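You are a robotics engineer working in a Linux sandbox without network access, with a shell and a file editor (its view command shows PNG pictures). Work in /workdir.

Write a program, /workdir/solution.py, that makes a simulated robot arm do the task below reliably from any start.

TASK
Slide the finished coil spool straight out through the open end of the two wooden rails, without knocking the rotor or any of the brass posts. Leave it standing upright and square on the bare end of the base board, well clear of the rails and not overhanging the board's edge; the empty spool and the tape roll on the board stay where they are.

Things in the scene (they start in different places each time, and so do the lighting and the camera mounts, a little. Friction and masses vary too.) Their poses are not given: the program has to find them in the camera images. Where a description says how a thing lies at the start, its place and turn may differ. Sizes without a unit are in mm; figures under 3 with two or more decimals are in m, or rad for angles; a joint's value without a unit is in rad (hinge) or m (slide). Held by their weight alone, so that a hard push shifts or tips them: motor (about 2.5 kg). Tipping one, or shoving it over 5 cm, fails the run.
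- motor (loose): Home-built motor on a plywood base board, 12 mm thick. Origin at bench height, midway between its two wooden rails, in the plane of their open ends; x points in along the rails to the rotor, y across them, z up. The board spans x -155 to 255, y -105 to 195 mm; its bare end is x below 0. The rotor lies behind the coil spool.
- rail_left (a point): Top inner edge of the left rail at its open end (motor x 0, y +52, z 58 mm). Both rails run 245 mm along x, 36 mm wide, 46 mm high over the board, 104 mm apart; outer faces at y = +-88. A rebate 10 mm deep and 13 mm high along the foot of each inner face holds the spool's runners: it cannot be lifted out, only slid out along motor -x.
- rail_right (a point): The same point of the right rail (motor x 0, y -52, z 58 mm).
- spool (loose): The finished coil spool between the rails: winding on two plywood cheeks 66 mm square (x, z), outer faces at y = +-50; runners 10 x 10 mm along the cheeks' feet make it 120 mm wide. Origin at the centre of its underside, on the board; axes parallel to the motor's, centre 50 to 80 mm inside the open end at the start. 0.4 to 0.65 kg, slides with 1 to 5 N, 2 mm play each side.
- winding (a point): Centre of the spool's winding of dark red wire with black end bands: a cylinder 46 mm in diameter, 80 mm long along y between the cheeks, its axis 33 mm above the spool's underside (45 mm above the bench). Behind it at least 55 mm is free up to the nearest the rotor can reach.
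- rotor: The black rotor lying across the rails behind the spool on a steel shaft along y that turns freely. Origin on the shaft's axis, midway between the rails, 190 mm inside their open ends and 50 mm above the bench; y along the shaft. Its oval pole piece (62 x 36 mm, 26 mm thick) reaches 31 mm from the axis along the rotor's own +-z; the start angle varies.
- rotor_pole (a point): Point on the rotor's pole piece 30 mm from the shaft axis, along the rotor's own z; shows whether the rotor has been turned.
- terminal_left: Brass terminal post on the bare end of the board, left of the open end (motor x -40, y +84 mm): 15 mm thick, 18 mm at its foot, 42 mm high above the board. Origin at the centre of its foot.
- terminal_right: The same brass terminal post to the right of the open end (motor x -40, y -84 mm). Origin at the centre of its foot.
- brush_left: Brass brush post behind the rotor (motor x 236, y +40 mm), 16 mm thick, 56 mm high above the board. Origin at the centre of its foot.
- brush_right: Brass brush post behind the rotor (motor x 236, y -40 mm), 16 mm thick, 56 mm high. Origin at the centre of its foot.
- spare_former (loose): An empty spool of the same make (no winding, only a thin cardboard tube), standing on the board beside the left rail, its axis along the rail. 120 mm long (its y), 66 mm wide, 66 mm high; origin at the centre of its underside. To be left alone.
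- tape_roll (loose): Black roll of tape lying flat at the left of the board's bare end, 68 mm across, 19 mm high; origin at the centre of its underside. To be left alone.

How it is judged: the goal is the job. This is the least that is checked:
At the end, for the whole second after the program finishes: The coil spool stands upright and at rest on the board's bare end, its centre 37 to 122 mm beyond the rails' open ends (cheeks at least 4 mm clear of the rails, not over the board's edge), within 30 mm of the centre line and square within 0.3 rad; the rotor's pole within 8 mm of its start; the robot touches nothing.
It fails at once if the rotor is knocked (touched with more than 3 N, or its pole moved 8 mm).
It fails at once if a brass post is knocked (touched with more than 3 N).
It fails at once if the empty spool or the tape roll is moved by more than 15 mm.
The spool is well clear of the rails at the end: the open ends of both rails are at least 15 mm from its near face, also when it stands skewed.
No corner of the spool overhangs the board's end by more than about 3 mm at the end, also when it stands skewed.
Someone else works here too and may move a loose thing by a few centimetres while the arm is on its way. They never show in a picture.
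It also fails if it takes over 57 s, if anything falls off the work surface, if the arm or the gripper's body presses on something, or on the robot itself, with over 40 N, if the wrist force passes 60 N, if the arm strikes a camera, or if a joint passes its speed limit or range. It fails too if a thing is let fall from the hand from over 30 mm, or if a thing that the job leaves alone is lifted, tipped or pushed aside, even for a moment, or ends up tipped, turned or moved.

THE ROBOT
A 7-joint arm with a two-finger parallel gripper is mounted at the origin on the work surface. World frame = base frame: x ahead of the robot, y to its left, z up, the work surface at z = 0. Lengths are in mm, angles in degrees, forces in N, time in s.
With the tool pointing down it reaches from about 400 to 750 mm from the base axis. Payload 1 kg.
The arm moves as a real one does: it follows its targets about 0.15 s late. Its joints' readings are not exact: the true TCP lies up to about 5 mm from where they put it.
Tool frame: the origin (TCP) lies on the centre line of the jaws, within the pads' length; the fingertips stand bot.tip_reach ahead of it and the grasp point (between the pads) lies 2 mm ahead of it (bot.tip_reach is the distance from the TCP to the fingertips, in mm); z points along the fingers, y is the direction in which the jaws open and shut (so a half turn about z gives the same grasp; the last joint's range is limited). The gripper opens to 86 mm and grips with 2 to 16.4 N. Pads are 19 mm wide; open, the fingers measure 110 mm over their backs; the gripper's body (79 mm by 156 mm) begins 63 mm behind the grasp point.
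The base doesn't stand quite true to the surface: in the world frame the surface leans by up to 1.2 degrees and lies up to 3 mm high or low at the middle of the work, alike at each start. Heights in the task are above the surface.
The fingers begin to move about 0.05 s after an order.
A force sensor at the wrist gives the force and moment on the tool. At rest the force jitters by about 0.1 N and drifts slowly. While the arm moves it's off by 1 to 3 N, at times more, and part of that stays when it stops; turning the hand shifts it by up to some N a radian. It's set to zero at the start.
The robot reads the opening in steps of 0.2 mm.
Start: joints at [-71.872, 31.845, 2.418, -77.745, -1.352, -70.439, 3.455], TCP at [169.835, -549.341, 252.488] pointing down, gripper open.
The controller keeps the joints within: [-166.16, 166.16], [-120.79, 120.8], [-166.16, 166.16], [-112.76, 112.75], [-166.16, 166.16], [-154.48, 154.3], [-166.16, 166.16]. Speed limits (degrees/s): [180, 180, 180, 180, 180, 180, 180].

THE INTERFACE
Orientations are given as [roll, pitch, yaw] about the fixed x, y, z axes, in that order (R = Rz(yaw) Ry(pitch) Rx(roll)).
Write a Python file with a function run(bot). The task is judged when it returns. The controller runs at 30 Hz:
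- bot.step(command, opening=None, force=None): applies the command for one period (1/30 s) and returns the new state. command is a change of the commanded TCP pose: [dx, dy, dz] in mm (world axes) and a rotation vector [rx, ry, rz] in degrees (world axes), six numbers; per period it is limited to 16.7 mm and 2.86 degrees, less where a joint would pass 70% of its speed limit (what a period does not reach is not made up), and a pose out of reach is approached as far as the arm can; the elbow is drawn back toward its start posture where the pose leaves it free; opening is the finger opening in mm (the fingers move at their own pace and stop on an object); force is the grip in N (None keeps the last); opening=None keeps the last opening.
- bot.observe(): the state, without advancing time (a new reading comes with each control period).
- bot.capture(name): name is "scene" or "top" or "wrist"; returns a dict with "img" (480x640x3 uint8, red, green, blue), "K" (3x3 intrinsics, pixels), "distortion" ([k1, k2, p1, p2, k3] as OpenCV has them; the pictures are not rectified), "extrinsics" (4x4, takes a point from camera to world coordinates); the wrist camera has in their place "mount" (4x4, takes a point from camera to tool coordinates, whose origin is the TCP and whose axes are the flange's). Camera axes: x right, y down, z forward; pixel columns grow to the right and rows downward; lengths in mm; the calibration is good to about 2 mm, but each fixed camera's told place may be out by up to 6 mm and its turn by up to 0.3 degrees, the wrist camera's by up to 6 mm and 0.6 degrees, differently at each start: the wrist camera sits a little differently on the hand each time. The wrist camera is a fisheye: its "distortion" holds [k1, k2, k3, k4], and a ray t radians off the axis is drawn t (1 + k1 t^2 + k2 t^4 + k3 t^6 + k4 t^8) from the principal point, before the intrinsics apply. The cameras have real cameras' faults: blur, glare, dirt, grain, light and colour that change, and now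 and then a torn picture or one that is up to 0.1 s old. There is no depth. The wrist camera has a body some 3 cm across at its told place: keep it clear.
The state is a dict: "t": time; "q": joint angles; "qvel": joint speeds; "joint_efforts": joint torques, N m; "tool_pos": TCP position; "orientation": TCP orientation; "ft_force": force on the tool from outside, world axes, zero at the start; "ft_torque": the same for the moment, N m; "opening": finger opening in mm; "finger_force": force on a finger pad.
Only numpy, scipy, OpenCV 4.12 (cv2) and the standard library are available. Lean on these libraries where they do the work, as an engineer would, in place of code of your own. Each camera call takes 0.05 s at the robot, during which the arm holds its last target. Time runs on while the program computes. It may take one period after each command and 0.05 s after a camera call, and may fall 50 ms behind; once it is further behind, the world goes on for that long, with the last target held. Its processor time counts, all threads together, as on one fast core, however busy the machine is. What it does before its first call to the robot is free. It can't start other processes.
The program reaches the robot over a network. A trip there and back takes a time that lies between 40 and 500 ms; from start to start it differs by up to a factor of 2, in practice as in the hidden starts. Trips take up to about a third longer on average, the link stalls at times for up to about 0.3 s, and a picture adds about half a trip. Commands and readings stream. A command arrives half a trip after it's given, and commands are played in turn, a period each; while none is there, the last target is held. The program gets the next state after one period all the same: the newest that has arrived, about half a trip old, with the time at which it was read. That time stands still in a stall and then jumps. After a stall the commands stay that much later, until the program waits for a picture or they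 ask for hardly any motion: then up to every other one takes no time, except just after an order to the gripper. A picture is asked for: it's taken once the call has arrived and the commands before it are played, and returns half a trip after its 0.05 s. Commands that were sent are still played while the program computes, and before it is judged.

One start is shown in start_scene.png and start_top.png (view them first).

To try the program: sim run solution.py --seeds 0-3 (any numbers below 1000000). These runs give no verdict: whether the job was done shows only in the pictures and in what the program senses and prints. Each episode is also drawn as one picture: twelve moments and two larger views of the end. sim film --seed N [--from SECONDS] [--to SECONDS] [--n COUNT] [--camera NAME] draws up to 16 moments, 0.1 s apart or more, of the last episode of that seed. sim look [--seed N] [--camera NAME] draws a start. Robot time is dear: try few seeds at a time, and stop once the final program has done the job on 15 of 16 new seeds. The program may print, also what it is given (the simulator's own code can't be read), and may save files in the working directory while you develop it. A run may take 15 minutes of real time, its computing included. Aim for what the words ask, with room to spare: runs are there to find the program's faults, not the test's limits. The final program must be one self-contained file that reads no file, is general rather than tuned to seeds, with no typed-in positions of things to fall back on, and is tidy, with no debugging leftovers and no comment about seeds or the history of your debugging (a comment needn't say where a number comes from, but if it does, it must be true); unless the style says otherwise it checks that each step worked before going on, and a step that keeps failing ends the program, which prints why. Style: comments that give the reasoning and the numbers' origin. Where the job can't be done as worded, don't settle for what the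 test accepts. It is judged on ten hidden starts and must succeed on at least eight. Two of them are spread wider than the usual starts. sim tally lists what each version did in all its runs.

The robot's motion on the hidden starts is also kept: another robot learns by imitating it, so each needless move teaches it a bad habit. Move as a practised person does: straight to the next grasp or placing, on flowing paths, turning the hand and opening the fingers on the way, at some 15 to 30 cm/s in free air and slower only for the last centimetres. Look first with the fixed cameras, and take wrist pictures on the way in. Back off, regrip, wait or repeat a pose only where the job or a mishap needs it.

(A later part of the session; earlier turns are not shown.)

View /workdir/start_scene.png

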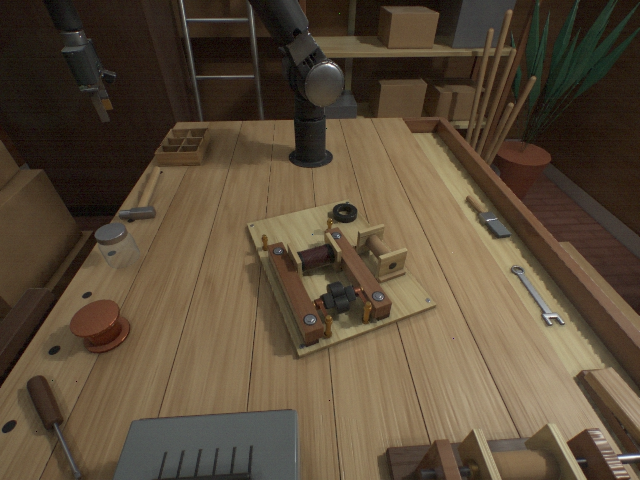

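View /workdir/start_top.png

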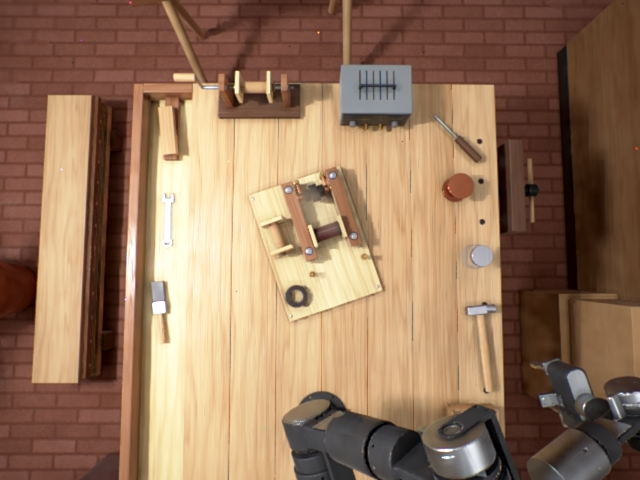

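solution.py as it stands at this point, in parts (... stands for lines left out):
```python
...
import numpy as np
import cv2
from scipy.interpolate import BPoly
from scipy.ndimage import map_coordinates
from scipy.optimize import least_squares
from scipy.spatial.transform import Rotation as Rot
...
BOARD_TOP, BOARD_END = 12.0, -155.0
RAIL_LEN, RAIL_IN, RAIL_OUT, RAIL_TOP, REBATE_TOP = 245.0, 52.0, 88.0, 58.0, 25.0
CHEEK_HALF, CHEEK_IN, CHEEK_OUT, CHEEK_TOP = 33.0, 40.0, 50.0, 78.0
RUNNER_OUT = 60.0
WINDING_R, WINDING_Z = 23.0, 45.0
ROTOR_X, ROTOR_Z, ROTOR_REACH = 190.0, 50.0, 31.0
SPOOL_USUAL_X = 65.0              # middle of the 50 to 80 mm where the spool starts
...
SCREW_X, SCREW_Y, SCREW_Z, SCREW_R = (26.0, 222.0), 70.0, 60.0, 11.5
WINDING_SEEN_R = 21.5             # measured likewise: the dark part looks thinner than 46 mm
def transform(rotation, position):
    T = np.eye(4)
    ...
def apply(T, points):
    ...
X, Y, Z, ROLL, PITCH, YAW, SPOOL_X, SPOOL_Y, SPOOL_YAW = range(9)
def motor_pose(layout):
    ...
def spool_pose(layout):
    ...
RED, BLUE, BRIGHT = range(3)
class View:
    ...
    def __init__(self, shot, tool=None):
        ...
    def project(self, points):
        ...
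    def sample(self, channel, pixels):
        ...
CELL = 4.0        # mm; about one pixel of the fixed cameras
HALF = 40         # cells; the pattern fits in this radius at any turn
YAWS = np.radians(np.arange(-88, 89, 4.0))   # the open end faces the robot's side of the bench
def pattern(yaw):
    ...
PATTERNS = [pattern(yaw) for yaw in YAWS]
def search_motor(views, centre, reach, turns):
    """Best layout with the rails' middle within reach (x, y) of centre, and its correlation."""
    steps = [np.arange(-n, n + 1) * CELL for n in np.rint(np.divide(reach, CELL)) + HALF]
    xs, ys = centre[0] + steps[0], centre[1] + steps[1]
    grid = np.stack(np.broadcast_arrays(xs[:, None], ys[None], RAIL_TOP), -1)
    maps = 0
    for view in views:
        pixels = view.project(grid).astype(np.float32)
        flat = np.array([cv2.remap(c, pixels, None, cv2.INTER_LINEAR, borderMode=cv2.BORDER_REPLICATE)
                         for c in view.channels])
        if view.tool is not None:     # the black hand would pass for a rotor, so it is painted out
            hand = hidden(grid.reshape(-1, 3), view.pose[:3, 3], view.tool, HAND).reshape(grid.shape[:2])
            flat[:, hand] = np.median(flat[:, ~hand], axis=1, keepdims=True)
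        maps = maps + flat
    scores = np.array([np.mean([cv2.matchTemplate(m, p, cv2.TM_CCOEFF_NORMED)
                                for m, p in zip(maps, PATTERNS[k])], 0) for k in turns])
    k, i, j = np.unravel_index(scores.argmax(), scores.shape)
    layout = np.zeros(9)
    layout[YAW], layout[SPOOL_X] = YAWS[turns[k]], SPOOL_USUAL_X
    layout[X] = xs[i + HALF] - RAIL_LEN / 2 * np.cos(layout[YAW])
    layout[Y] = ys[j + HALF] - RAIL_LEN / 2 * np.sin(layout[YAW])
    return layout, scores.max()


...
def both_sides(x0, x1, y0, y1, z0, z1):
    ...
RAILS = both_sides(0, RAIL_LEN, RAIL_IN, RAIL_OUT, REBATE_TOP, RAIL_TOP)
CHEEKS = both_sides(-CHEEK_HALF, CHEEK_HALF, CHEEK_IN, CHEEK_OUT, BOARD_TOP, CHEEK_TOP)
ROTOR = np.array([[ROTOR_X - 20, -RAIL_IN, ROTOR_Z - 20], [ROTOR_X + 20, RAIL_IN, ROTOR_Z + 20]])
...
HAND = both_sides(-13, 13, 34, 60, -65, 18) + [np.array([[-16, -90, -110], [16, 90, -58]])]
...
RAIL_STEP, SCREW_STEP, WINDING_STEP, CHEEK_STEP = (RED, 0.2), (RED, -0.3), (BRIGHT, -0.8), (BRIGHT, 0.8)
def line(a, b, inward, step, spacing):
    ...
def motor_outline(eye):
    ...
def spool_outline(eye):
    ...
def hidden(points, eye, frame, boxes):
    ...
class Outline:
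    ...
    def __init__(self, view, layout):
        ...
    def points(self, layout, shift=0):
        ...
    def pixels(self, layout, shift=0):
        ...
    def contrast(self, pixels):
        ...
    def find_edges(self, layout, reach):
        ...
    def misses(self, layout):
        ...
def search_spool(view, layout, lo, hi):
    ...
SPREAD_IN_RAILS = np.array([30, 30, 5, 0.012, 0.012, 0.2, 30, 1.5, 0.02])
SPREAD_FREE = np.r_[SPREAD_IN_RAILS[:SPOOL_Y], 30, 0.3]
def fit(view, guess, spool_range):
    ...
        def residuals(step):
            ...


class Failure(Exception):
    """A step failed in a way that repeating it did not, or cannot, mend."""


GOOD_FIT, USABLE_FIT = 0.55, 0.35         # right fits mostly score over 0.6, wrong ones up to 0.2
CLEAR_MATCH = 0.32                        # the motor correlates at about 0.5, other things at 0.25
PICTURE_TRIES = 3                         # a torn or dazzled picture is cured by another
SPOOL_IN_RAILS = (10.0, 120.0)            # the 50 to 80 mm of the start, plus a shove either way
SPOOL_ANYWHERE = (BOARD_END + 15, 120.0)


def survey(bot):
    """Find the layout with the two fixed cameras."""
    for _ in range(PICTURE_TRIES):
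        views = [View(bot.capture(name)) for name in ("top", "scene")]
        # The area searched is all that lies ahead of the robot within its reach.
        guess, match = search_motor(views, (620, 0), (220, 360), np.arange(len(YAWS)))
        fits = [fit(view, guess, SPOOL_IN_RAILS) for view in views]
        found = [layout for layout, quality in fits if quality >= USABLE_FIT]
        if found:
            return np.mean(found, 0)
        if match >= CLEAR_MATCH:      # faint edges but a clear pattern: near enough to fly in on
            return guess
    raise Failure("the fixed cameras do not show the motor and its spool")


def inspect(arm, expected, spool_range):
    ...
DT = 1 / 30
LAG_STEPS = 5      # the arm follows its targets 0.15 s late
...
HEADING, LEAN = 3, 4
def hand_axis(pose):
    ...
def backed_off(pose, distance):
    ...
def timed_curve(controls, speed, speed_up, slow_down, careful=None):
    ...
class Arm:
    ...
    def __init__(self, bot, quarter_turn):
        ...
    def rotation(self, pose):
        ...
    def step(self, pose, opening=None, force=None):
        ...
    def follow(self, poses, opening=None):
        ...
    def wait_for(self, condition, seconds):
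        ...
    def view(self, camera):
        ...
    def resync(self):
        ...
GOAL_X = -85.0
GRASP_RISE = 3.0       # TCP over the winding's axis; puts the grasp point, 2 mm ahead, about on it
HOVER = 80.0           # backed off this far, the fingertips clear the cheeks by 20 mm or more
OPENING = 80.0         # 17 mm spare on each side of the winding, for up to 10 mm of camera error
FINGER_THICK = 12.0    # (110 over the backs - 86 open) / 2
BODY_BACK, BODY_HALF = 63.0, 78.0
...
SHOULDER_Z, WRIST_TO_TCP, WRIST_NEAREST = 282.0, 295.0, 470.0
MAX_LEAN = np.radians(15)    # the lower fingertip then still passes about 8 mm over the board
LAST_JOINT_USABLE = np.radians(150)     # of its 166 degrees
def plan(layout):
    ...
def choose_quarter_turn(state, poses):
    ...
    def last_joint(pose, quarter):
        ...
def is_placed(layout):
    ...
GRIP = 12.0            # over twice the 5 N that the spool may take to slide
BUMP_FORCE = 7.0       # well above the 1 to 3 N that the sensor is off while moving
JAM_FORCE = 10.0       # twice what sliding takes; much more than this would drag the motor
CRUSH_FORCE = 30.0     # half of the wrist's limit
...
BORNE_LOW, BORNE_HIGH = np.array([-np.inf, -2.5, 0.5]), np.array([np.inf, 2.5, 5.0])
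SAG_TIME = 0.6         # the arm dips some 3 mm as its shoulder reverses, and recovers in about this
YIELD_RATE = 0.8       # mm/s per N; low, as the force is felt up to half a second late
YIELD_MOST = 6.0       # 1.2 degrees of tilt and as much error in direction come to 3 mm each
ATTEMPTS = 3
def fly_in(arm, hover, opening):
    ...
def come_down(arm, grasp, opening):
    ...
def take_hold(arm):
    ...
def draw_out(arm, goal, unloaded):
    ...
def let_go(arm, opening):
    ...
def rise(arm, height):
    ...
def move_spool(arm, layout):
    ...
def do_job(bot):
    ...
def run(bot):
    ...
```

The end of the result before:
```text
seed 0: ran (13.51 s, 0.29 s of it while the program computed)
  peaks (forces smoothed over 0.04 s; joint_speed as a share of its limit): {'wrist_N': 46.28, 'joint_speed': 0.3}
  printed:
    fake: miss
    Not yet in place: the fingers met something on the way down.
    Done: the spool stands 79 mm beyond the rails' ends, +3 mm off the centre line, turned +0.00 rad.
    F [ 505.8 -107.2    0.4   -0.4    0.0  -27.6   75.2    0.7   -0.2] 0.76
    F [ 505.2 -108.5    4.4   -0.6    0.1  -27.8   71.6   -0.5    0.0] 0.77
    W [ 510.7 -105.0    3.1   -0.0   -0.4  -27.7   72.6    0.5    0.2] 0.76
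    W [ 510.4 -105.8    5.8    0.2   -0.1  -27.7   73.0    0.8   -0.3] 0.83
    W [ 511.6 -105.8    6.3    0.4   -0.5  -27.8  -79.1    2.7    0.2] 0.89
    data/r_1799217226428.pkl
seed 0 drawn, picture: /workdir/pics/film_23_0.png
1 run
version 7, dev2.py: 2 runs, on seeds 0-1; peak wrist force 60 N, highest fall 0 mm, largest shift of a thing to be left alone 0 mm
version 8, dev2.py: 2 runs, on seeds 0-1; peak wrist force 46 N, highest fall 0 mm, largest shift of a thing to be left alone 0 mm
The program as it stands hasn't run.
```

```bash
cd /workdir; python - <<'E'
s=open('solution.py').read()
def rep(a,b):
    global s
    assert s.count(a)==1,a
    s=s.replace(a,b)
rep('''    """Best layout with the rails' middle within reach (x, y) of centre, and its correlation."""''','''    """The layout that correlates best, with the rails' middle within reach (x, y) of centre.

    Also returns its lead: how many times better it does than any place over 40 mm away.
    """''')
rep("    return layout, scores.max()\n",'''    elsewhere = np.hypot(*np.ogrid[-i:scores.shape[1] - i, -j:scores.shape[2] - j]) * CELL > 40
    return layout, scores.max() / scores[:, elsewhere].max()
''')
rep("guess, match = search","guess, lead = search")
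rep("if match >= CLEAR_MATCH:      #","if lead >= CLEAR_LEAD:        #")
rep("CLEAR_MATCH = 0.32                        # the motor correlates at about 0.5, other things at 0.25","CLEAR_LEAD = 1.25                         # in fair pictures the motor leads by about 2")
open('solution.py','w').write(s)
E
OMP_NUM_THREADS=1 python t2.py | grep -E "match|FAIL"; python - <<'E'
import pickle,glob,numpy as np
for f in sorted(glob.glob('/workdir/data/r_*')): print(f,pickle.load(open(f,'rb'))['fits'][-1][3].round(1)[[1,6,7]])
E
cat solution.py; awk 'length>110' solution.py
```

```text
match [2.02, 1.59, 2.02, 2.07, 1.94, 1.77]
match [2.1, 1.08, 2.11, 2.11, 2.03, 1.69]
match [2.1, 1.31, 2.13, 2.13, 2.04, 2.02]
match [2.2, 1.39, 2.31, 2.22, 2.11, 1.86]
match [1.75, 1.25, 1.83, 1.73, 1.7, 1.51]
  haze   FAIL [ 0.3  0.2 -0.1 -0.3] 0.62
match [2.09, 1.76, 2.01, 1.99, 2.01, 1.23]
/workdir/data/r_1799217211834.pkl [123.7 -72.3  -0.4]
/workdir/data/r_1799217226428.pkl [-105.8  -79.1    2.7]
"""Slide the coil spool out of the motor's rails and leave it on the bare end of the board.

The fixed cameras find the motor and the spool.  The hand flies to just above the spool, where a
wrist picture fixes both again (they may have been moved meanwhile).  It then takes the winding
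between its jaws, one pad before and one behind, draws it out along the rails while giving way to
side forces, lets go, rises, and checks the result in a last picture.

Lengths are in mm, angles in rad, forces in N, times in s.
"""
import numpy as np
import cv2
from scipy.interpolate import BPoly
from scipy.ndimage import map_coordinates
from scipy.optimize import least_squares
from scipy.spatial.transform import Rotation as Rot

cv2.setNumThreads(1)   # processor time of all threads is charged, so more of them gain nothing

# ---------------------------------------------------------------------------------------------
# Geometry in the motor's frame (mm), from the task's description unless said otherwise.
# ---------------------------------------------------------------------------------------------
BOARD_TOP, BOARD_END = 12.0, -155.0
RAIL_LEN, RAIL_IN, RAIL_OUT, RAIL_TOP, REBATE_TOP = 245.0, 52.0, 88.0, 58.0, 25.0
CHEEK_HALF, CHEEK_IN, CHEEK_OUT, CHEEK_TOP = 33.0, 40.0, 50.0, 78.0
RUNNER_OUT = 60.0
WINDING_R, WINDING_Z = 23.0, 45.0
ROTOR_X, ROTOR_Z, ROTOR_REACH = 190.0, 50.0, 31.0
SPOOL_USUAL_X = 65.0              # middle of the 50 to 80 mm where the spool starts
# The four grey screws on the rail tops were measured in the camera pictures.
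SCREW_X, SCREW_Y, SCREW_Z, SCREW_R = (26.0, 222.0), 70.0, 60.0, 11.5
WINDING_SEEN_R = 21.5             # measured likewise: the dark part looks thinner than 46 mm


def transform(rotation, position):
    T = np.eye(4)
    T[:3, :3], T[:3, 3] = rotation.as_matrix(), position
    return T


def apply(T, points):
    return points @ T[:3, :3].T + T[:3, 3]


# A layout is a vector of nine: the motor's place in the world (x, y, z), its roll, pitch and yaw,
# and the spool's x, y and yaw in the motor's frame.
X, Y, Z, ROLL, PITCH, YAW, SPOOL_X, SPOOL_Y, SPOOL_YAW = range(9)


def motor_pose(layout):
    return transform(Rot.from_euler("xyz", layout[ROLL:YAW + 1]), layout[:3])


def spool_pose(layout):
    """The spool's frame in the world, with its origin at bench height like the motor's."""
    on_board = transform(Rot.from_euler("z", layout[SPOOL_YAW]), [layout[SPOOL_X], layout[SPOOL_Y], 0])
    return motor_pose(layout) @ on_board


# ---------------------------------------------------------------------------------------------
# Pictures
# ---------------------------------------------------------------------------------------------
RED, BLUE, BRIGHT = range(3)


class View:
    """A picture with its camera's pose and lens, as three channels of logarithms.

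    Ratios of colours hardly change in shadow, and differences of logarithms do not depend on
    exposure or white balance.  The 12 added keeps the grain of dark pixels from dominating.
    """

    def __init__(self, shot, tool=None):
        self.tool = tool
        self.K = np.array(shot["K"], float)
        self.lens = np.array(shot["distortion"], float)
        self.pose = np.array(shot["extrinsics"]) if tool is None else tool @ np.array(shot["mount"])
        log = np.log(cv2.GaussianBlur(shot["img"].astype(np.float32), (0, 0), 0.8) + 12)
        self.channels = np.stack([log[..., 0] - log[..., 1], log[..., 2] - log[..., 0], log[..., 1]])

    def project(self, points):
        seen = (points.reshape(1, -1, 3) - self.pose[:3, 3]) @ self.pose[:3, :3]
        model = cv2 if self.tool is None else cv2.fisheye
        pixels = model.projectPoints(seen, np.zeros(3), np.zeros(3), self.K, self.lens)[0]
        return pixels.reshape(points.shape[:-1] + (2,))

    def sample(self, channel, pixels):
        channel = np.broadcast_to(channel, pixels.shape[:-1])
        return map_coordinates(self.channels, [channel, pixels[..., 1], pixels[..., 0]],
                               order=1, mode="nearest")


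# ---------------------------------------------------------------------------------------------
# Coarse search: the motor's pattern, seen from above, in a map of the plane of the rail tops
# ---------------------------------------------------------------------------------------------
CELL = 4.0        # mm; about one pixel of the fixed cameras
HALF = 40         # cells; the pattern fits in this radius at any turn
YAWS = np.radians(np.arange(-88, 89, 4.0))   # the open end faces the robot's side of the bench


def pattern(yaw):
    """Red rails and winding, blue-grey screws and rotor, dark rotor and winding, per channel."""
    u = (np.arange(4 * HALF + 2) - 2 * HALF - 0.5) * CELL / 2      # drawn at twice the resolution
    wx, wy = np.meshgrid(u, u, indexing="ij")
    x = np.cos(yaw) * wx + np.sin(yaw) * wy + RAIL_LEN / 2
    y = np.abs(np.cos(yaw) * wy - np.sin(yaw) * wx)
    board = (x > -15) & (x < RAIL_LEN + 10) & (y < RAIL_OUT + 15)
    screw = 1.0 * (np.minimum(*[np.hypot(x - sx, y - SCREW_Y) for sx in SCREW_X]) < SCREW_R)
    rail = ((x > 0) & (x < RAIL_LEN) & (y > RAIL_IN) & (y < RAIL_OUT)) - screw
    rotor = 1.0 * ((abs(x - ROTOR_X) < 20) & (y < 30))
    winding = 1.0 * ((abs(x - SPOOL_USUAL_X) < WINDING_R) & (y < CHEEK_IN))
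    layers = (rail + 0.7 * winding - 0.5 * (rotor + screw), screw + 0.6 * rotor, -rotor - winding - 0.3 * rail)
    return [cv2.resize(((a - a[board].mean()) * board).astype(np.float32), None, fx=0.5, fy=0.5,
                       interpolation=cv2.INTER_AREA) for a in layers]


PATTERNS = [pattern(yaw) for yaw in YAWS]


def search_motor(views, centre, reach, turns):
    """The layout that correlates best, with the rails' middle within reach (x, y) of centre.

    Also returns its lead: how many times better it does than any place over 40 mm away.
    """
    steps = [np.arange(-n, n + 1) * CELL for n in np.rint(np.divide(reach, CELL)) + HALF]
    xs, ys = centre[0] + steps[0], centre[1] + steps[1]
    grid = np.stack(np.broadcast_arrays(xs[:, None], ys[None], RAIL_TOP), -1)
    maps = 0
    for view in views:
        pixels = view.project(grid).astype(np.float32)
        flat = np.array([cv2.remap(c, pixels, None, cv2.INTER_LINEAR, borderMode=cv2.BORDER_REPLICATE)
                         for c in view.channels])
        if view.tool is not None:     # the black hand would pass for a rotor, so it is painted out
            hand = hidden(grid.reshape(-1, 3), view.pose[:3, 3], view.tool, HAND).reshape(grid.shape[:2])
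            flat[:, hand] = np.median(flat[:, ~hand], axis=1, keepdims=True)
        maps = maps + flat
    scores = np.array([np.mean([cv2.matchTemplate(m, p, cv2.TM_CCOEFF_NORMED)
                                for m, p in zip(maps, PATTERNS[k])], 0) for k in turns])
    k, i, j = np.unravel_index(scores.argmax(), scores.shape)
    layout = np.zeros(9)
    layout[YAW], layout[SPOOL_X] = YAWS[turns[k]], SPOOL_USUAL_X
    layout[X] = xs[i + HALF] - RAIL_LEN / 2 * np.cos(layout[YAW])
    layout[Y] = ys[j + HALF] - RAIL_LEN / 2 * np.sin(layout[YAW])
    elsewhere = np.hypot(*np.ogrid[-i:scores.shape[1] - i, -j:scores.shape[2] - j]) * CELL > 40
    return layout, scores.max() / scores[:, elsewhere].max()


# ---------------------------------------------------------------------------------------------
# Fine fit: the outlines of rails, screws and spool are pulled onto the picture's edges
# ---------------------------------------------------------------------------------------------
def both_sides(x0, x1, y0, y1, z0, z1):
    return [np.array([[x0, y0, z0], [x1, y1, z1]]), np.array([[x0, -y1, z0], [x1, -y0, z1]])]


RAILS = both_sides(0, RAIL_LEN, RAIL_IN, RAIL_OUT, REBATE_TOP, RAIL_TOP)
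CHEEKS = both_sides(-CHEEK_HALF, CHEEK_HALF, CHEEK_IN, CHEEK_OUT, BOARD_TOP, CHEEK_TOP)
ROTOR = np.array([[ROTOR_X - 20, -RAIL_IN, ROTOR_Z - 20], [ROTOR_X + 20, RAIL_IN, ROTOR_Z + 20]])
# Fingers and body in the tool frame, padded by the 6 mm that the wrist camera may be out.
HAND = both_sides(-13, 13, 34, 60, -65, 18) + [np.array([[-16, -90, -110], [16, 90, -58]])]

# An outline point is a row: position, tangent, direction into the part, the channel in which it
# shows, and the step expected in that channel on going in (typical of the pictures).
RAIL_STEP, SCREW_STEP, WINDING_STEP, CHEEK_STEP = (RED, 0.2), (RED, -0.3), (BRIGHT, -0.8), (BRIGHT, 0.8)


def line(a, b, inward, step, spacing):
    a, b = np.array(a, float), np.array(b, float)
    length = np.linalg.norm(b - a)
    n = max(2, int(length / spacing))
    return [np.r_[a + (b - a) * (i + 0.5) / n, (b - a) / length, inward, step] for i in range(n)]


def motor_outline(eye):
    """Outline of rails and screws for an eye given in the motor's frame."""
    rows = []
    for lo, hi in RAILS:
        for across in (0, 1):
            along = 1 - across
            for side, face in ((-1, lo), (1, hi)):
                a, b, inward = lo.copy(), hi.copy(), -side * np.eye(3)[across]
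                a[across] = b[across] = face[across]
                # A side face in view has the top's colour, so there the outline is its lower edge.
                # Only the edge over the rebate is used: the others lie in the rail's own shadow.
                if side * (eye[across] - face[across]) < 0:
                    a[2] = b[2] = RAIL_TOP
                elif across == 1 and abs(face[1]) == RAIL_IN:
                    a[2] = b[2] = REBATE_TOP
                    inward = inward + [0, 0, 1]
                else:
                    continue
                rows += line(a, b, inward, RAIL_STEP, 8 if along == 0 else 5)
    for x in SCREW_X:
        for y in (-SCREW_Y, SCREW_Y):
            for angle in np.arange(12) * np.pi / 6:
                out = np.array([np.cos(angle), np.sin(angle), 0])
                rows.append(np.r_[[x, y, SCREW_Z] + SCREW_R * out, -out[1], out[0], 0, -out, SCREW_STEP])
    return np.array(rows)


def spool_outline(eye):
    """Outline of winding and cheek tops for an eye given in the spool's frame."""
    rows = []
    bearing = np.arctan2(eye[2] - WINDING_Z, eye[0])
    grazing = np.arccos(WINDING_SEEN_R / np.hypot(eye[2] - WINDING_Z, eye[0]))
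    for angle in (bearing - grazing, bearing + grazing):
        out = np.array([np.cos(angle), 0, np.sin(angle)])
        middle, half = [0, 0, WINDING_Z] + WINDING_SEEN_R * out, np.array([0, CHEEK_IN - 2, 0])
        rows += line(middle - half, middle + half, -out, WINDING_STEP, 4)
    for side in (-1, 1):
        # Where the eye looks over a cheek's top, the pale top stands against the dark winding
        # (inner edge) or against the rail or a shaded face (outer edge).
        for y, inward, x in ((CHEEK_IN, 1, WINDING_R - 4), (CHEEK_OUT, -1, CHEEK_HALF - 4)):
            rows += line([-x, side * y, CHEEK_TOP], [x, side * y, CHEEK_TOP], [0, side * inward, 0],
                         (BRIGHT, CHEEK_STEP[1] * (1 if inward > 0 else 0.5)), 6)
    return np.array(rows)


def hidden(points, eye, frame, boxes):
    """Which world points lie behind one of the boxes, given in that frame (slab test)."""
    back = np.linalg.inv(frame)
    points, eye = apply(back, points), apply(back, eye)
    ray = eye - points + 1e-9
    t = (np.array(boxes)[:, :, None] + np.array([0.5, -0.5])[:, None, None] - points) / ray
    enter, leave = t.min(1).max(-1), t.max(1).min(-1)
    return ((enter < leave) & (leave > 0) & (enter < 1)).any(0)


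class Outline:
    """The outline points that a view should show for a layout, with their normals in the picture."""

    def __init__(self, view, layout):
        self.view = view
        eye, motor, spool = view.pose[:3, 3], motor_pose(layout), spool_pose(layout)
        parts = [motor_outline(apply(np.linalg.inv(motor), eye)), spool_outline(apply(np.linalg.inv(spool), eye))]
        self.rows = np.vstack(parts)
        self.on_spool = np.arange(len(self.rows)) >= len(parts[0])
        points = self.points(layout)
        covered = hidden(points, eye, motor, RAILS + [ROTOR]) | hidden(points, eye, spool, CHEEKS)
        if view.tool is not None:
            covered |= hidden(points, eye, view.tool, HAND)
        self.rows, self.on_spool = self.rows[~covered], self.on_spool[~covered]

        pixels = self.pixels(layout)
        tangent = self.pixels(layout, self.rows[:, 3:6]) - pixels
        normal = tangent[:, ::-1] * [1, -1] / np.linalg.norm(tangent, axis=1, keepdims=True)
        inward = self.pixels(layout, self.rows[:, 6:9]) - pixels
        self.normal = normal * np.sign((normal * inward).sum(1, keepdims=True))

    def points(self, layout, shift=0):
        local = self.rows[:, :3] + shift
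        return np.where(self.on_spool[:, None], apply(spool_pose(layout), local), apply(motor_pose(layout), local))

    def pixels(self, layout, shift=0):
        return self.view.project(self.points(layout, shift))

    def contrast(self, pixels):
        """Step across the outline at these pixels (..., point, 2), as a share of the expected one."""
        inside, outside = (self.view.sample(self.rows[:, 9], pixels + d * self.normal) for d in (1.5, -1.5))
        return (inside - outside) / self.rows[:, 10]

    def find_edges(self, layout, reach):
        """Look up to reach pixels along each normal for the edge, preferring a near one."""
        pixels = self.pixels(layout)
        offsets = np.arange(-reach, reach + 0.1, 0.25)
        contrast = self.contrast(pixels + offsets[:, None, None] * self.normal)
        peak = np.zeros_like(contrast)
        peak[1:-1] = contrast[1:-1] * (contrast[1:-1] >= np.maximum(contrast[:-2], contrast[2:]))
        best = (peak * (1 - 0.5 * (offsets[:, None] / reach) ** 2)).argmax(0)
        strength = peak[best, np.arange(len(best))]
        self.edges = pixels + offsets[best, None] * self.normal
        self.weight = np.clip(2 * strength - 0.3, 0, 1)       # faint steps are wood grain or noise

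    def misses(self, layout):
        return ((self.pixels(layout) - self.edges) * self.normal).sum(1)


def search_spool(view, layout, lo, hi):
    """Slide the spool's outline from lo to hi along the rails to where it shows best."""
    xs = np.arange(lo, hi, 2.0)
    outline = Outline(view, layout)
    shifts = (xs - layout[SPOOL_X])[:, None, None] * motor_pose(layout)[:3, 0]
    contrast = outline.contrast(view.project(outline.points(layout) + shifts))
    scores = np.clip(contrast[:, outline.on_spool], -0.5, 1).sum(1)
    layout = layout.copy()
    layout[SPOOL_X] = xs[scores.argmax()]
    return layout


# How far each figure of a layout is expected to lie from the fit's first guess.  Height and tilt
< truncated lines 298-367 >
...Y, YAW]] = moved[[X, Y, YAW]]
            layout, quality = max((layout, quality), fit(view, guess, spool_range), key=lambda f: f[1])
        arm.resync()
        if quality >= USABLE_FIT:
            # The errors of wrist and fixed cameras are independent and alike in size, so the
            # height is averaged, and the rails' direction too unless the motor has been moved.
            change = layout - expected
            layout[Z] -= change[Z] / 2
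            if np.hypot(change[X], change[Y]) < 15 and abs(change[YAW]) < np.radians(1.2):
                layout[YAW] -= change[YAW] / 2
            return layout
    raise Failure("no camera shows the motor and its spool from here")


# ---------------------------------------------------------------------------------------------
# The arm
# ---------------------------------------------------------------------------------------------
DT = 1 / 30
LAG_STEPS = 5      # the arm follows its targets 0.15 s late
# A hand pose is a vector of five: the TCP, the heading of the line along which the jaws open,
# and the lean of the hand toward that heading.
HEADING, LEAN = 3, 4


def hand_axis(pose):
    """Unit vector from the fingertips toward the wrist."""
    return Rot.from_euler("yz", [pose[LEAN], pose[HEADING]]).apply([0, 0, 1])


def backed_off(pose, distance):
    return pose + np.r_[distance * hand_axis(pose), 0, 0]


def timed_curve(controls, speed, speed_up, slow_down, careful=None):
    """Hand poses, one per period, along the Bezier curve with these control poses.

    The speed rises and falls as half a cosine over the given times, and is constant between.
    With careful = (distance, speed), it eases to that lower speed for that last distance.
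    """
    curve = BPoly(np.array(controls)[:, None], [0, 1])
    u = np.linspace(0, 1, 200)
    # A turn counts like the travel of a point 100 mm from the TCP.
    steps = np.linalg.norm(np.diff(curve(u), axis=0) * [1, 1, 1, 100, 100], axis=1)
    if careful:
        to_go = np.cumsum(steps[::-1])[::-1]
        steps *= speed / np.interp(to_go, [careful[0], careful[0] + 25], [careful[1], speed])
    length = np.r_[0, np.cumsum(steps)]
    duration = max(length[-1] / speed + (speed_up + slow_down) / 2, speed_up + slow_down)
    t = np.arange(DT / 2, duration, DT)
    ramp = np.clip(np.minimum(t / speed_up, (duration - t) / slow_down), 0, 1)
    covered = np.cumsum(1 - np.cos(np.pi * ramp))
    return curve(np.interp(covered / covered[-1] * length[-1], length, u))


class Arm:
    """Keeps the commanded hand pose, since the controller takes only changes of it."""

    def __init__(self, bot, quarter_turn):
        self.bot, self.quarter_turn = bot, quarter_turn
        self.state = bot.observe()
        # The hand starts pointing straight down.
        self.pose = np.r_[self.state["tool_pos"], np.radians(self.state["orientation"][2]) - quarter_turn, 0]

    def rotation(self, pose):
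        upright = Rot.from_euler("xz", [np.pi, self.quarter_turn])
        return Rot.from_euler("yz", [pose[LEAN], pose[HEADING]]) * upright

    def step(self, pose, opening=None, force=None):
        turn = (self.rotation(pose) * self.rotation(self.pose).inv()).as_rotvec(degrees=True)
        self.state = self.bot.step(np.r_[pose[:3] - self.pose[:3], turn], opening, force)
        self.pose = np.array(pose)

    def follow(self, poses, opening=None):
        for pose in poses:
            self.step(pose, opening)

    def wait_for(self, condition, seconds):
        for _ in range(round(seconds / DT)):
            if condition(self.state):
                return True
            self.step(self.pose)
        return False

    def view(self, camera):
        """A picture from rest, so that neither its age nor the link's delay matters."""
        self.follow([self.pose] * LAG_STEPS)
        shot = self.bot.capture(camera)
        if camera != "wrist":
            return View(shot)
        self.state = self.bot.observe()
        rotation = Rot.from_euler("xyz", self.state["orientation"], degrees=True)
        return View(shot, transform(rotation, self.state["tool_pos"]))

    def resync(self):
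        """At rest, take the reading for the commanded place: this drops any lost motion."""
        self.state = self.bot.observe()
        self.pose[:3] = self.state["tool_pos"]


# ---------------------------------------------------------------------------------------------
# Planning
# ---------------------------------------------------------------------------------------------
# The spool's centre must end between x -48 (15 mm from the rails) and -122 (the board's end).
# The goal is the middle of that.
GOAL_X = -85.0
GRASP_RISE = 3.0       # TCP over the winding's axis; puts the grasp point, 2 mm ahead, about on it
HOVER = 80.0           # backed off this far, the fingertips clear the cheeks by 20 mm or more
OPENING = 80.0         # 17 mm spare on each side of the winding, for up to 10 mm of camera error
FINGER_THICK = 12.0    # (110 over the backs - 86 open) / 2
BODY_BACK, BODY_HALF = 63.0, 78.0
# Fitted to the arm's joint and TCP readings: shoulder height and wrist-to-TCP length.  With the
# fitted links of 453 and 352 mm, a wrist 470 mm from the shoulder keeps the elbow 3 degrees
# inside its limit.
SHOULDER_Z, WRIST_TO_TCP, WRIST_NEAREST = 282.0, 295.0, 470.0
MAX_LEAN = np.radians(15)    # the lower fingertip then still passes about 8 mm over the board
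LAST_JOINT_USABLE = np.radians(150)     # of its 166 degrees


def plan(layout):
    """The hand's poses at the grasp and at the goal, and the opening to come down with."""
    motor = motor_pose(layout)
    height = WINDING_Z + GRASP_RISE
    grasp = np.r_[apply(spool_pose(layout), np.array([0, 0, height])), layout[YAW], 0]
    goal = np.r_[apply(motor, np.array([GOAL_X, 0, height])), layout[YAW], 0]
    # The board's tilt is too small for the cameras to measure; the force sensor deals with it.
    goal[Z] = grasp[Z]
    if layout[SPOOL_X] < 0:       # only outside the rails can the spool stand skewed
        grasp[HEADING] += layout[SPOOL_YAW]

    # An upright hand cannot come as near to the base as the goal often lies.  Leaning it about the
    # winding's axis moves the wrist outward and leaves the grasp as it is, but lowers the body's
    # far corner toward the rotor.  So it leans no more than needed, and keeps that corner 15 mm
    # from the rotor's sweep; the controller makes up any shortfall by swinging the elbow.
    for lean in np.linspace(0, MAX_LEAN, 31):
        corner_x = layout[SPOOL_X] + BODY_BACK * np.sin(lean) + BODY_HALF * np.cos(lean)
        corner_z = height + BODY_BACK * np.cos(lean) - BODY_HALF * np.sin(lean)
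        if np.hypot(max(ROTOR_X - corner_x, 0), corner_z - ROTOR_Z) < ROTOR_REACH + 15:
            break
        grasp[LEAN] = goal[LEAN] = lean
        if np.linalg.norm(backed_off(goal, WRIST_TO_TCP)[:3] - [0, 0, SHOULDER_Z]) > WRIST_NEAREST:
            break

    # If the spool has been pushed in deep, open less, to keep the rear finger 10 mm off the rotor.
    room = ROTOR_X - ROTOR_REACH - 10 - FINGER_THICK - layout[SPOOL_X]
    return grasp, goal, float(np.clip(2 * room, 2 * WINDING_R + 14, OPENING))


def choose_quarter_turn(state, poses):
    """Of the two equal grasps take the one with less turning, unless the last joint forbids it."""
    x, y, _ = state["tool_pos"]
    yaw = np.radians(state["orientation"][2])

    def last_joint(pose, quarter):
        # With the hand down, it turns by the base's swing less the hand's own turn.
        swing = np.arctan2(pose[Y], pose[X]) - np.arctan2(y, x)
        return np.radians(state["q"][6]) + swing - (pose[HEADING] + quarter - yaw)

    options = sorted((-np.pi / 2, np.pi / 2), key=lambda quarter: abs(poses[0][HEADING] + quarter - yaw))
    fits = all(abs(last_joint(pose, options[0])) < LAST_JOINT_USABLE for pose in poses)
    return options[0] if fits else options[1]


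def is_placed(layout):
    """The task's end conditions, each with some 5 mm or more in hand for the camera's error."""
    skew = abs(layout[SPOOL_YAW])
    half = CHEEK_HALF * np.cos(skew) + RUNNER_OUT * np.sin(skew)
    return (BOARD_END + 5 < layout[SPOOL_X] - half and layout[SPOOL_X] + half < -22
            and abs(layout[SPOOL_Y]) < 20 and skew < 0.2)


# ---------------------------------------------------------------------------------------------
# Moves
# ---------------------------------------------------------------------------------------------
GRIP = 12.0            # over twice the 5 N that the spool may take to slide
BUMP_FORCE = 7.0       # well above the 1 to 3 N that the sensor is off while moving
JAM_FORCE = 10.0       # twice what sliding takes; much more than this would drag the motor
CRUSH_FORCE = 30.0     # half of the wrist's limit
# Forces on the hand (along, across, up) that it does not give way to: across, the sensor's error;
# in height, a light pressure on the board, so that the spool is slid and never carried.
BORNE_LOW, BORNE_HIGH = np.array([-np.inf, -2.5, 0.5]), np.array([np.inf, 2.5, 5.0])
SAG_TIME = 0.6         # the arm dips some 3 mm as its shoulder reverses, and recovers in about this
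YIELD_RATE = 0.8       # mm/s per N; low, as the force is felt up to half a second late
YIELD_MOST = 6.0       # 1.2 degrees of tilt and as much error in direction come to 3 mm each
ATTEMPTS = 3


def fly_in(arm, hover, opening):
    """One arc from the start that ends coming down along the hand's axis."""
    middle = (arm.pose + hover) / 2
    # The straight line would pass nearer to the base than the arm reaches, and the bench's
    # clutter is passed at the start's height.
    middle[:2] *= max(1, 520 / np.linalg.norm(middle[:2]))
    middle[Z] = arm.pose[Z]
    arm.follow(timed_curve([arm.pose, middle, backed_off(hover, 70), hover], 290, 0.5, 0.7), opening)


def come_down(arm, grasp, opening):
    """Straddle the winding.  Recoils and returns False if the fingers meet anything."""
    # The sideways correction is all but done before the fingertips are down to the cheeks.
    above = backed_off(grasp, HOVER)
    controls = [arm.pose, backed_off(grasp, HOVER - 10), backed_off(grasp, HOVER - 20), grasp]
    if np.linalg.norm(above[:2] - arm.pose[:2]) > 25:
        controls.insert(1, above)
    unloaded = arm.state["ft_force"]
    # A fingertip could meet the spool in the last 45 mm.  The arm gives by about 1 mm per 3 N and
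    # a touch is answered some 0.3 s late, so 60 mm/s there keeps a bump under the wrist's limit.
    for pose in timed_curve(controls, 150, 0.25, 0.3, careful=(45, 60)):
        arm.step(pose, opening)
        if np.linalg.norm(arm.state["ft_force"] - unloaded) > BUMP_FORCE:
            # The commands run well ahead of the hand: call them back at once to where it was felt.
            arm.follow(np.linspace(arm.pose, np.r_[arm.state["tool_pos"], arm.pose[HEADING:]], 5)[1:])
            return False
    return True


def take_hold(arm):
    """Close the jaws, and tell whether it is the winding that stopped them."""
    arm.step(arm.pose, 0, GRIP)
    held = arm.wait_for(lambda s: s["finger_force"] > GRIP / 2 and s["opening"] < 2 * WINDING_R + 3
                        or s["opening"] < 2 * WINDING_R - 8, 2.0)
    return held and arm.state["opening"] > 2 * WINDING_R - 8


def draw_out(arm, goal, unloaded):
    """Slide to the goal, giving way across the rails and in height.  False if it jams or slips."""
    axes = Rot.from_euler("z", goal[HEADING])
    given = np.zeros(3)
    overloaded = 0
    # The goal is held for the arm's lag, so that the spool is at rest when the jaws open.
    for pose in [*timed_curve([arm.pose, goal], 100, 0.6, 0.5), *[goal] * LAG_STEPS]:
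        arm.step(pose + np.r_[axes.apply(given), 0, 0])
        force = axes.inv().apply(arm.state["ft_force"] - unloaded)
        given += YIELD_RATE * DT * (force - np.clip(force, BORNE_LOW, BORNE_HIGH))
        given[Z] -= max(given[Z], 0) * DT / SAG_TIME      # a lift fades with the dip that caused it
        given = np.clip(given, -YIELD_MOST, YIELD_MOST)
        # Pressing down adds friction (5 N on the heaviest spool is a coefficient of 0.8), which is
        # no jam.  Three readings in a row tell a jam from the jolt of starting.
        jammed = abs(force[X]) > JAM_FORCE + 0.8 * max(force[Z], 0) or np.linalg.norm(force) > CRUSH_FORCE
        overloaded = overloaded + 1 if jammed else 0
        if overloaded >= 3 or arm.state["opening"] < 2 * WINDING_R - 8:
            return False
    return True


def let_go(arm, opening):
    arm.step(arm.pose, opening)
    if not arm.wait_for(lambda s: s["opening"] > 2 * WINDING_R + 4, 2.0):
        raise Failure("the jaws do not open")


def rise(arm, height):
    """Back out along the hand's axis until the TCP is at that height."""
    clear = backed_off(arm.pose, (height - arm.pose[Z]) / hand_axis(arm.pose)[Z])
    arm.follow(timed_curve([arm.pose, clear], 180, 0.35, 0.35))


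def move_spool(arm, layout):
    """One go at the job, from above the spool.  Returns the mishap, if there was one."""
    grasp, goal, opening = plan(layout)
    mishap = None
    if not come_down(arm, grasp, opening):
        mishap = "the fingers met something on the way down"
    else:
        unloaded = arm.state["ft_force"]
        if not take_hold(arm):
            mishap = "the jaws did not close on the winding"
        elif not draw_out(arm, goal, unloaded):
            mishap = "the spool jammed or slipped"
        let_go(arm, opening)
    rise(arm, backed_off(grasp, HOVER)[Z])
    return mishap


def do_job(bot):
    layout = survey(bot)
    grasp, goal, opening = plan(layout)
    arm = Arm(bot, choose_quarter_turn(bot.observe(), (grasp, goal)))
    fly_in(arm, backed_off(grasp, HOVER), opening)
    layout = inspect(arm, layout, SPOOL_IN_RAILS)
    for _ in range(ATTEMPTS):
        mishap = move_spool(arm, layout)
        # The spool is looked for first under the hand.
        layout[SPOOL_X] = apply(np.linalg.inv(motor_pose(layout)), backed_off(arm.pose, -HOVER)[:3])[X]
        layout = inspect(arm, layout, SPOOL_ANYWHERE)
        if is_placed(layout):
            print(f"Done: the spool stands {-layout[SPOOL_X]:.0f} mm beyond the rails' ends, "
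                  f"{layout[SPOOL_Y]:+.0f} mm off the centre line, turned {layout[SPOOL_YAW]:+.2f} rad.")
            return
        print(f"Not yet in place: {mishap or 'the spool did not end where it was put'}.")
    raise Failure(f"the spool is not in place after {ATTEMPTS} attempts")


def run(bot):
    try:
        do_job(bot)
    except Failure as failure:
        print(f"Stopped: {failure}.")
    layers = (rail + 0.7 * winding - 0.5 * (rotor + screw), screw + 0.6 * rotor, -rotor - winding - 0.3 * rail)
        parts = [motor_outline(apply(np.linalg.inv(motor), eye)), spool_outline(apply(np.linalg.inv(spool), eye))]
        return np.where(self.on_spool[:, None], apply(spool_pose(layout), local), apply(motor_pose(layout), local))
```

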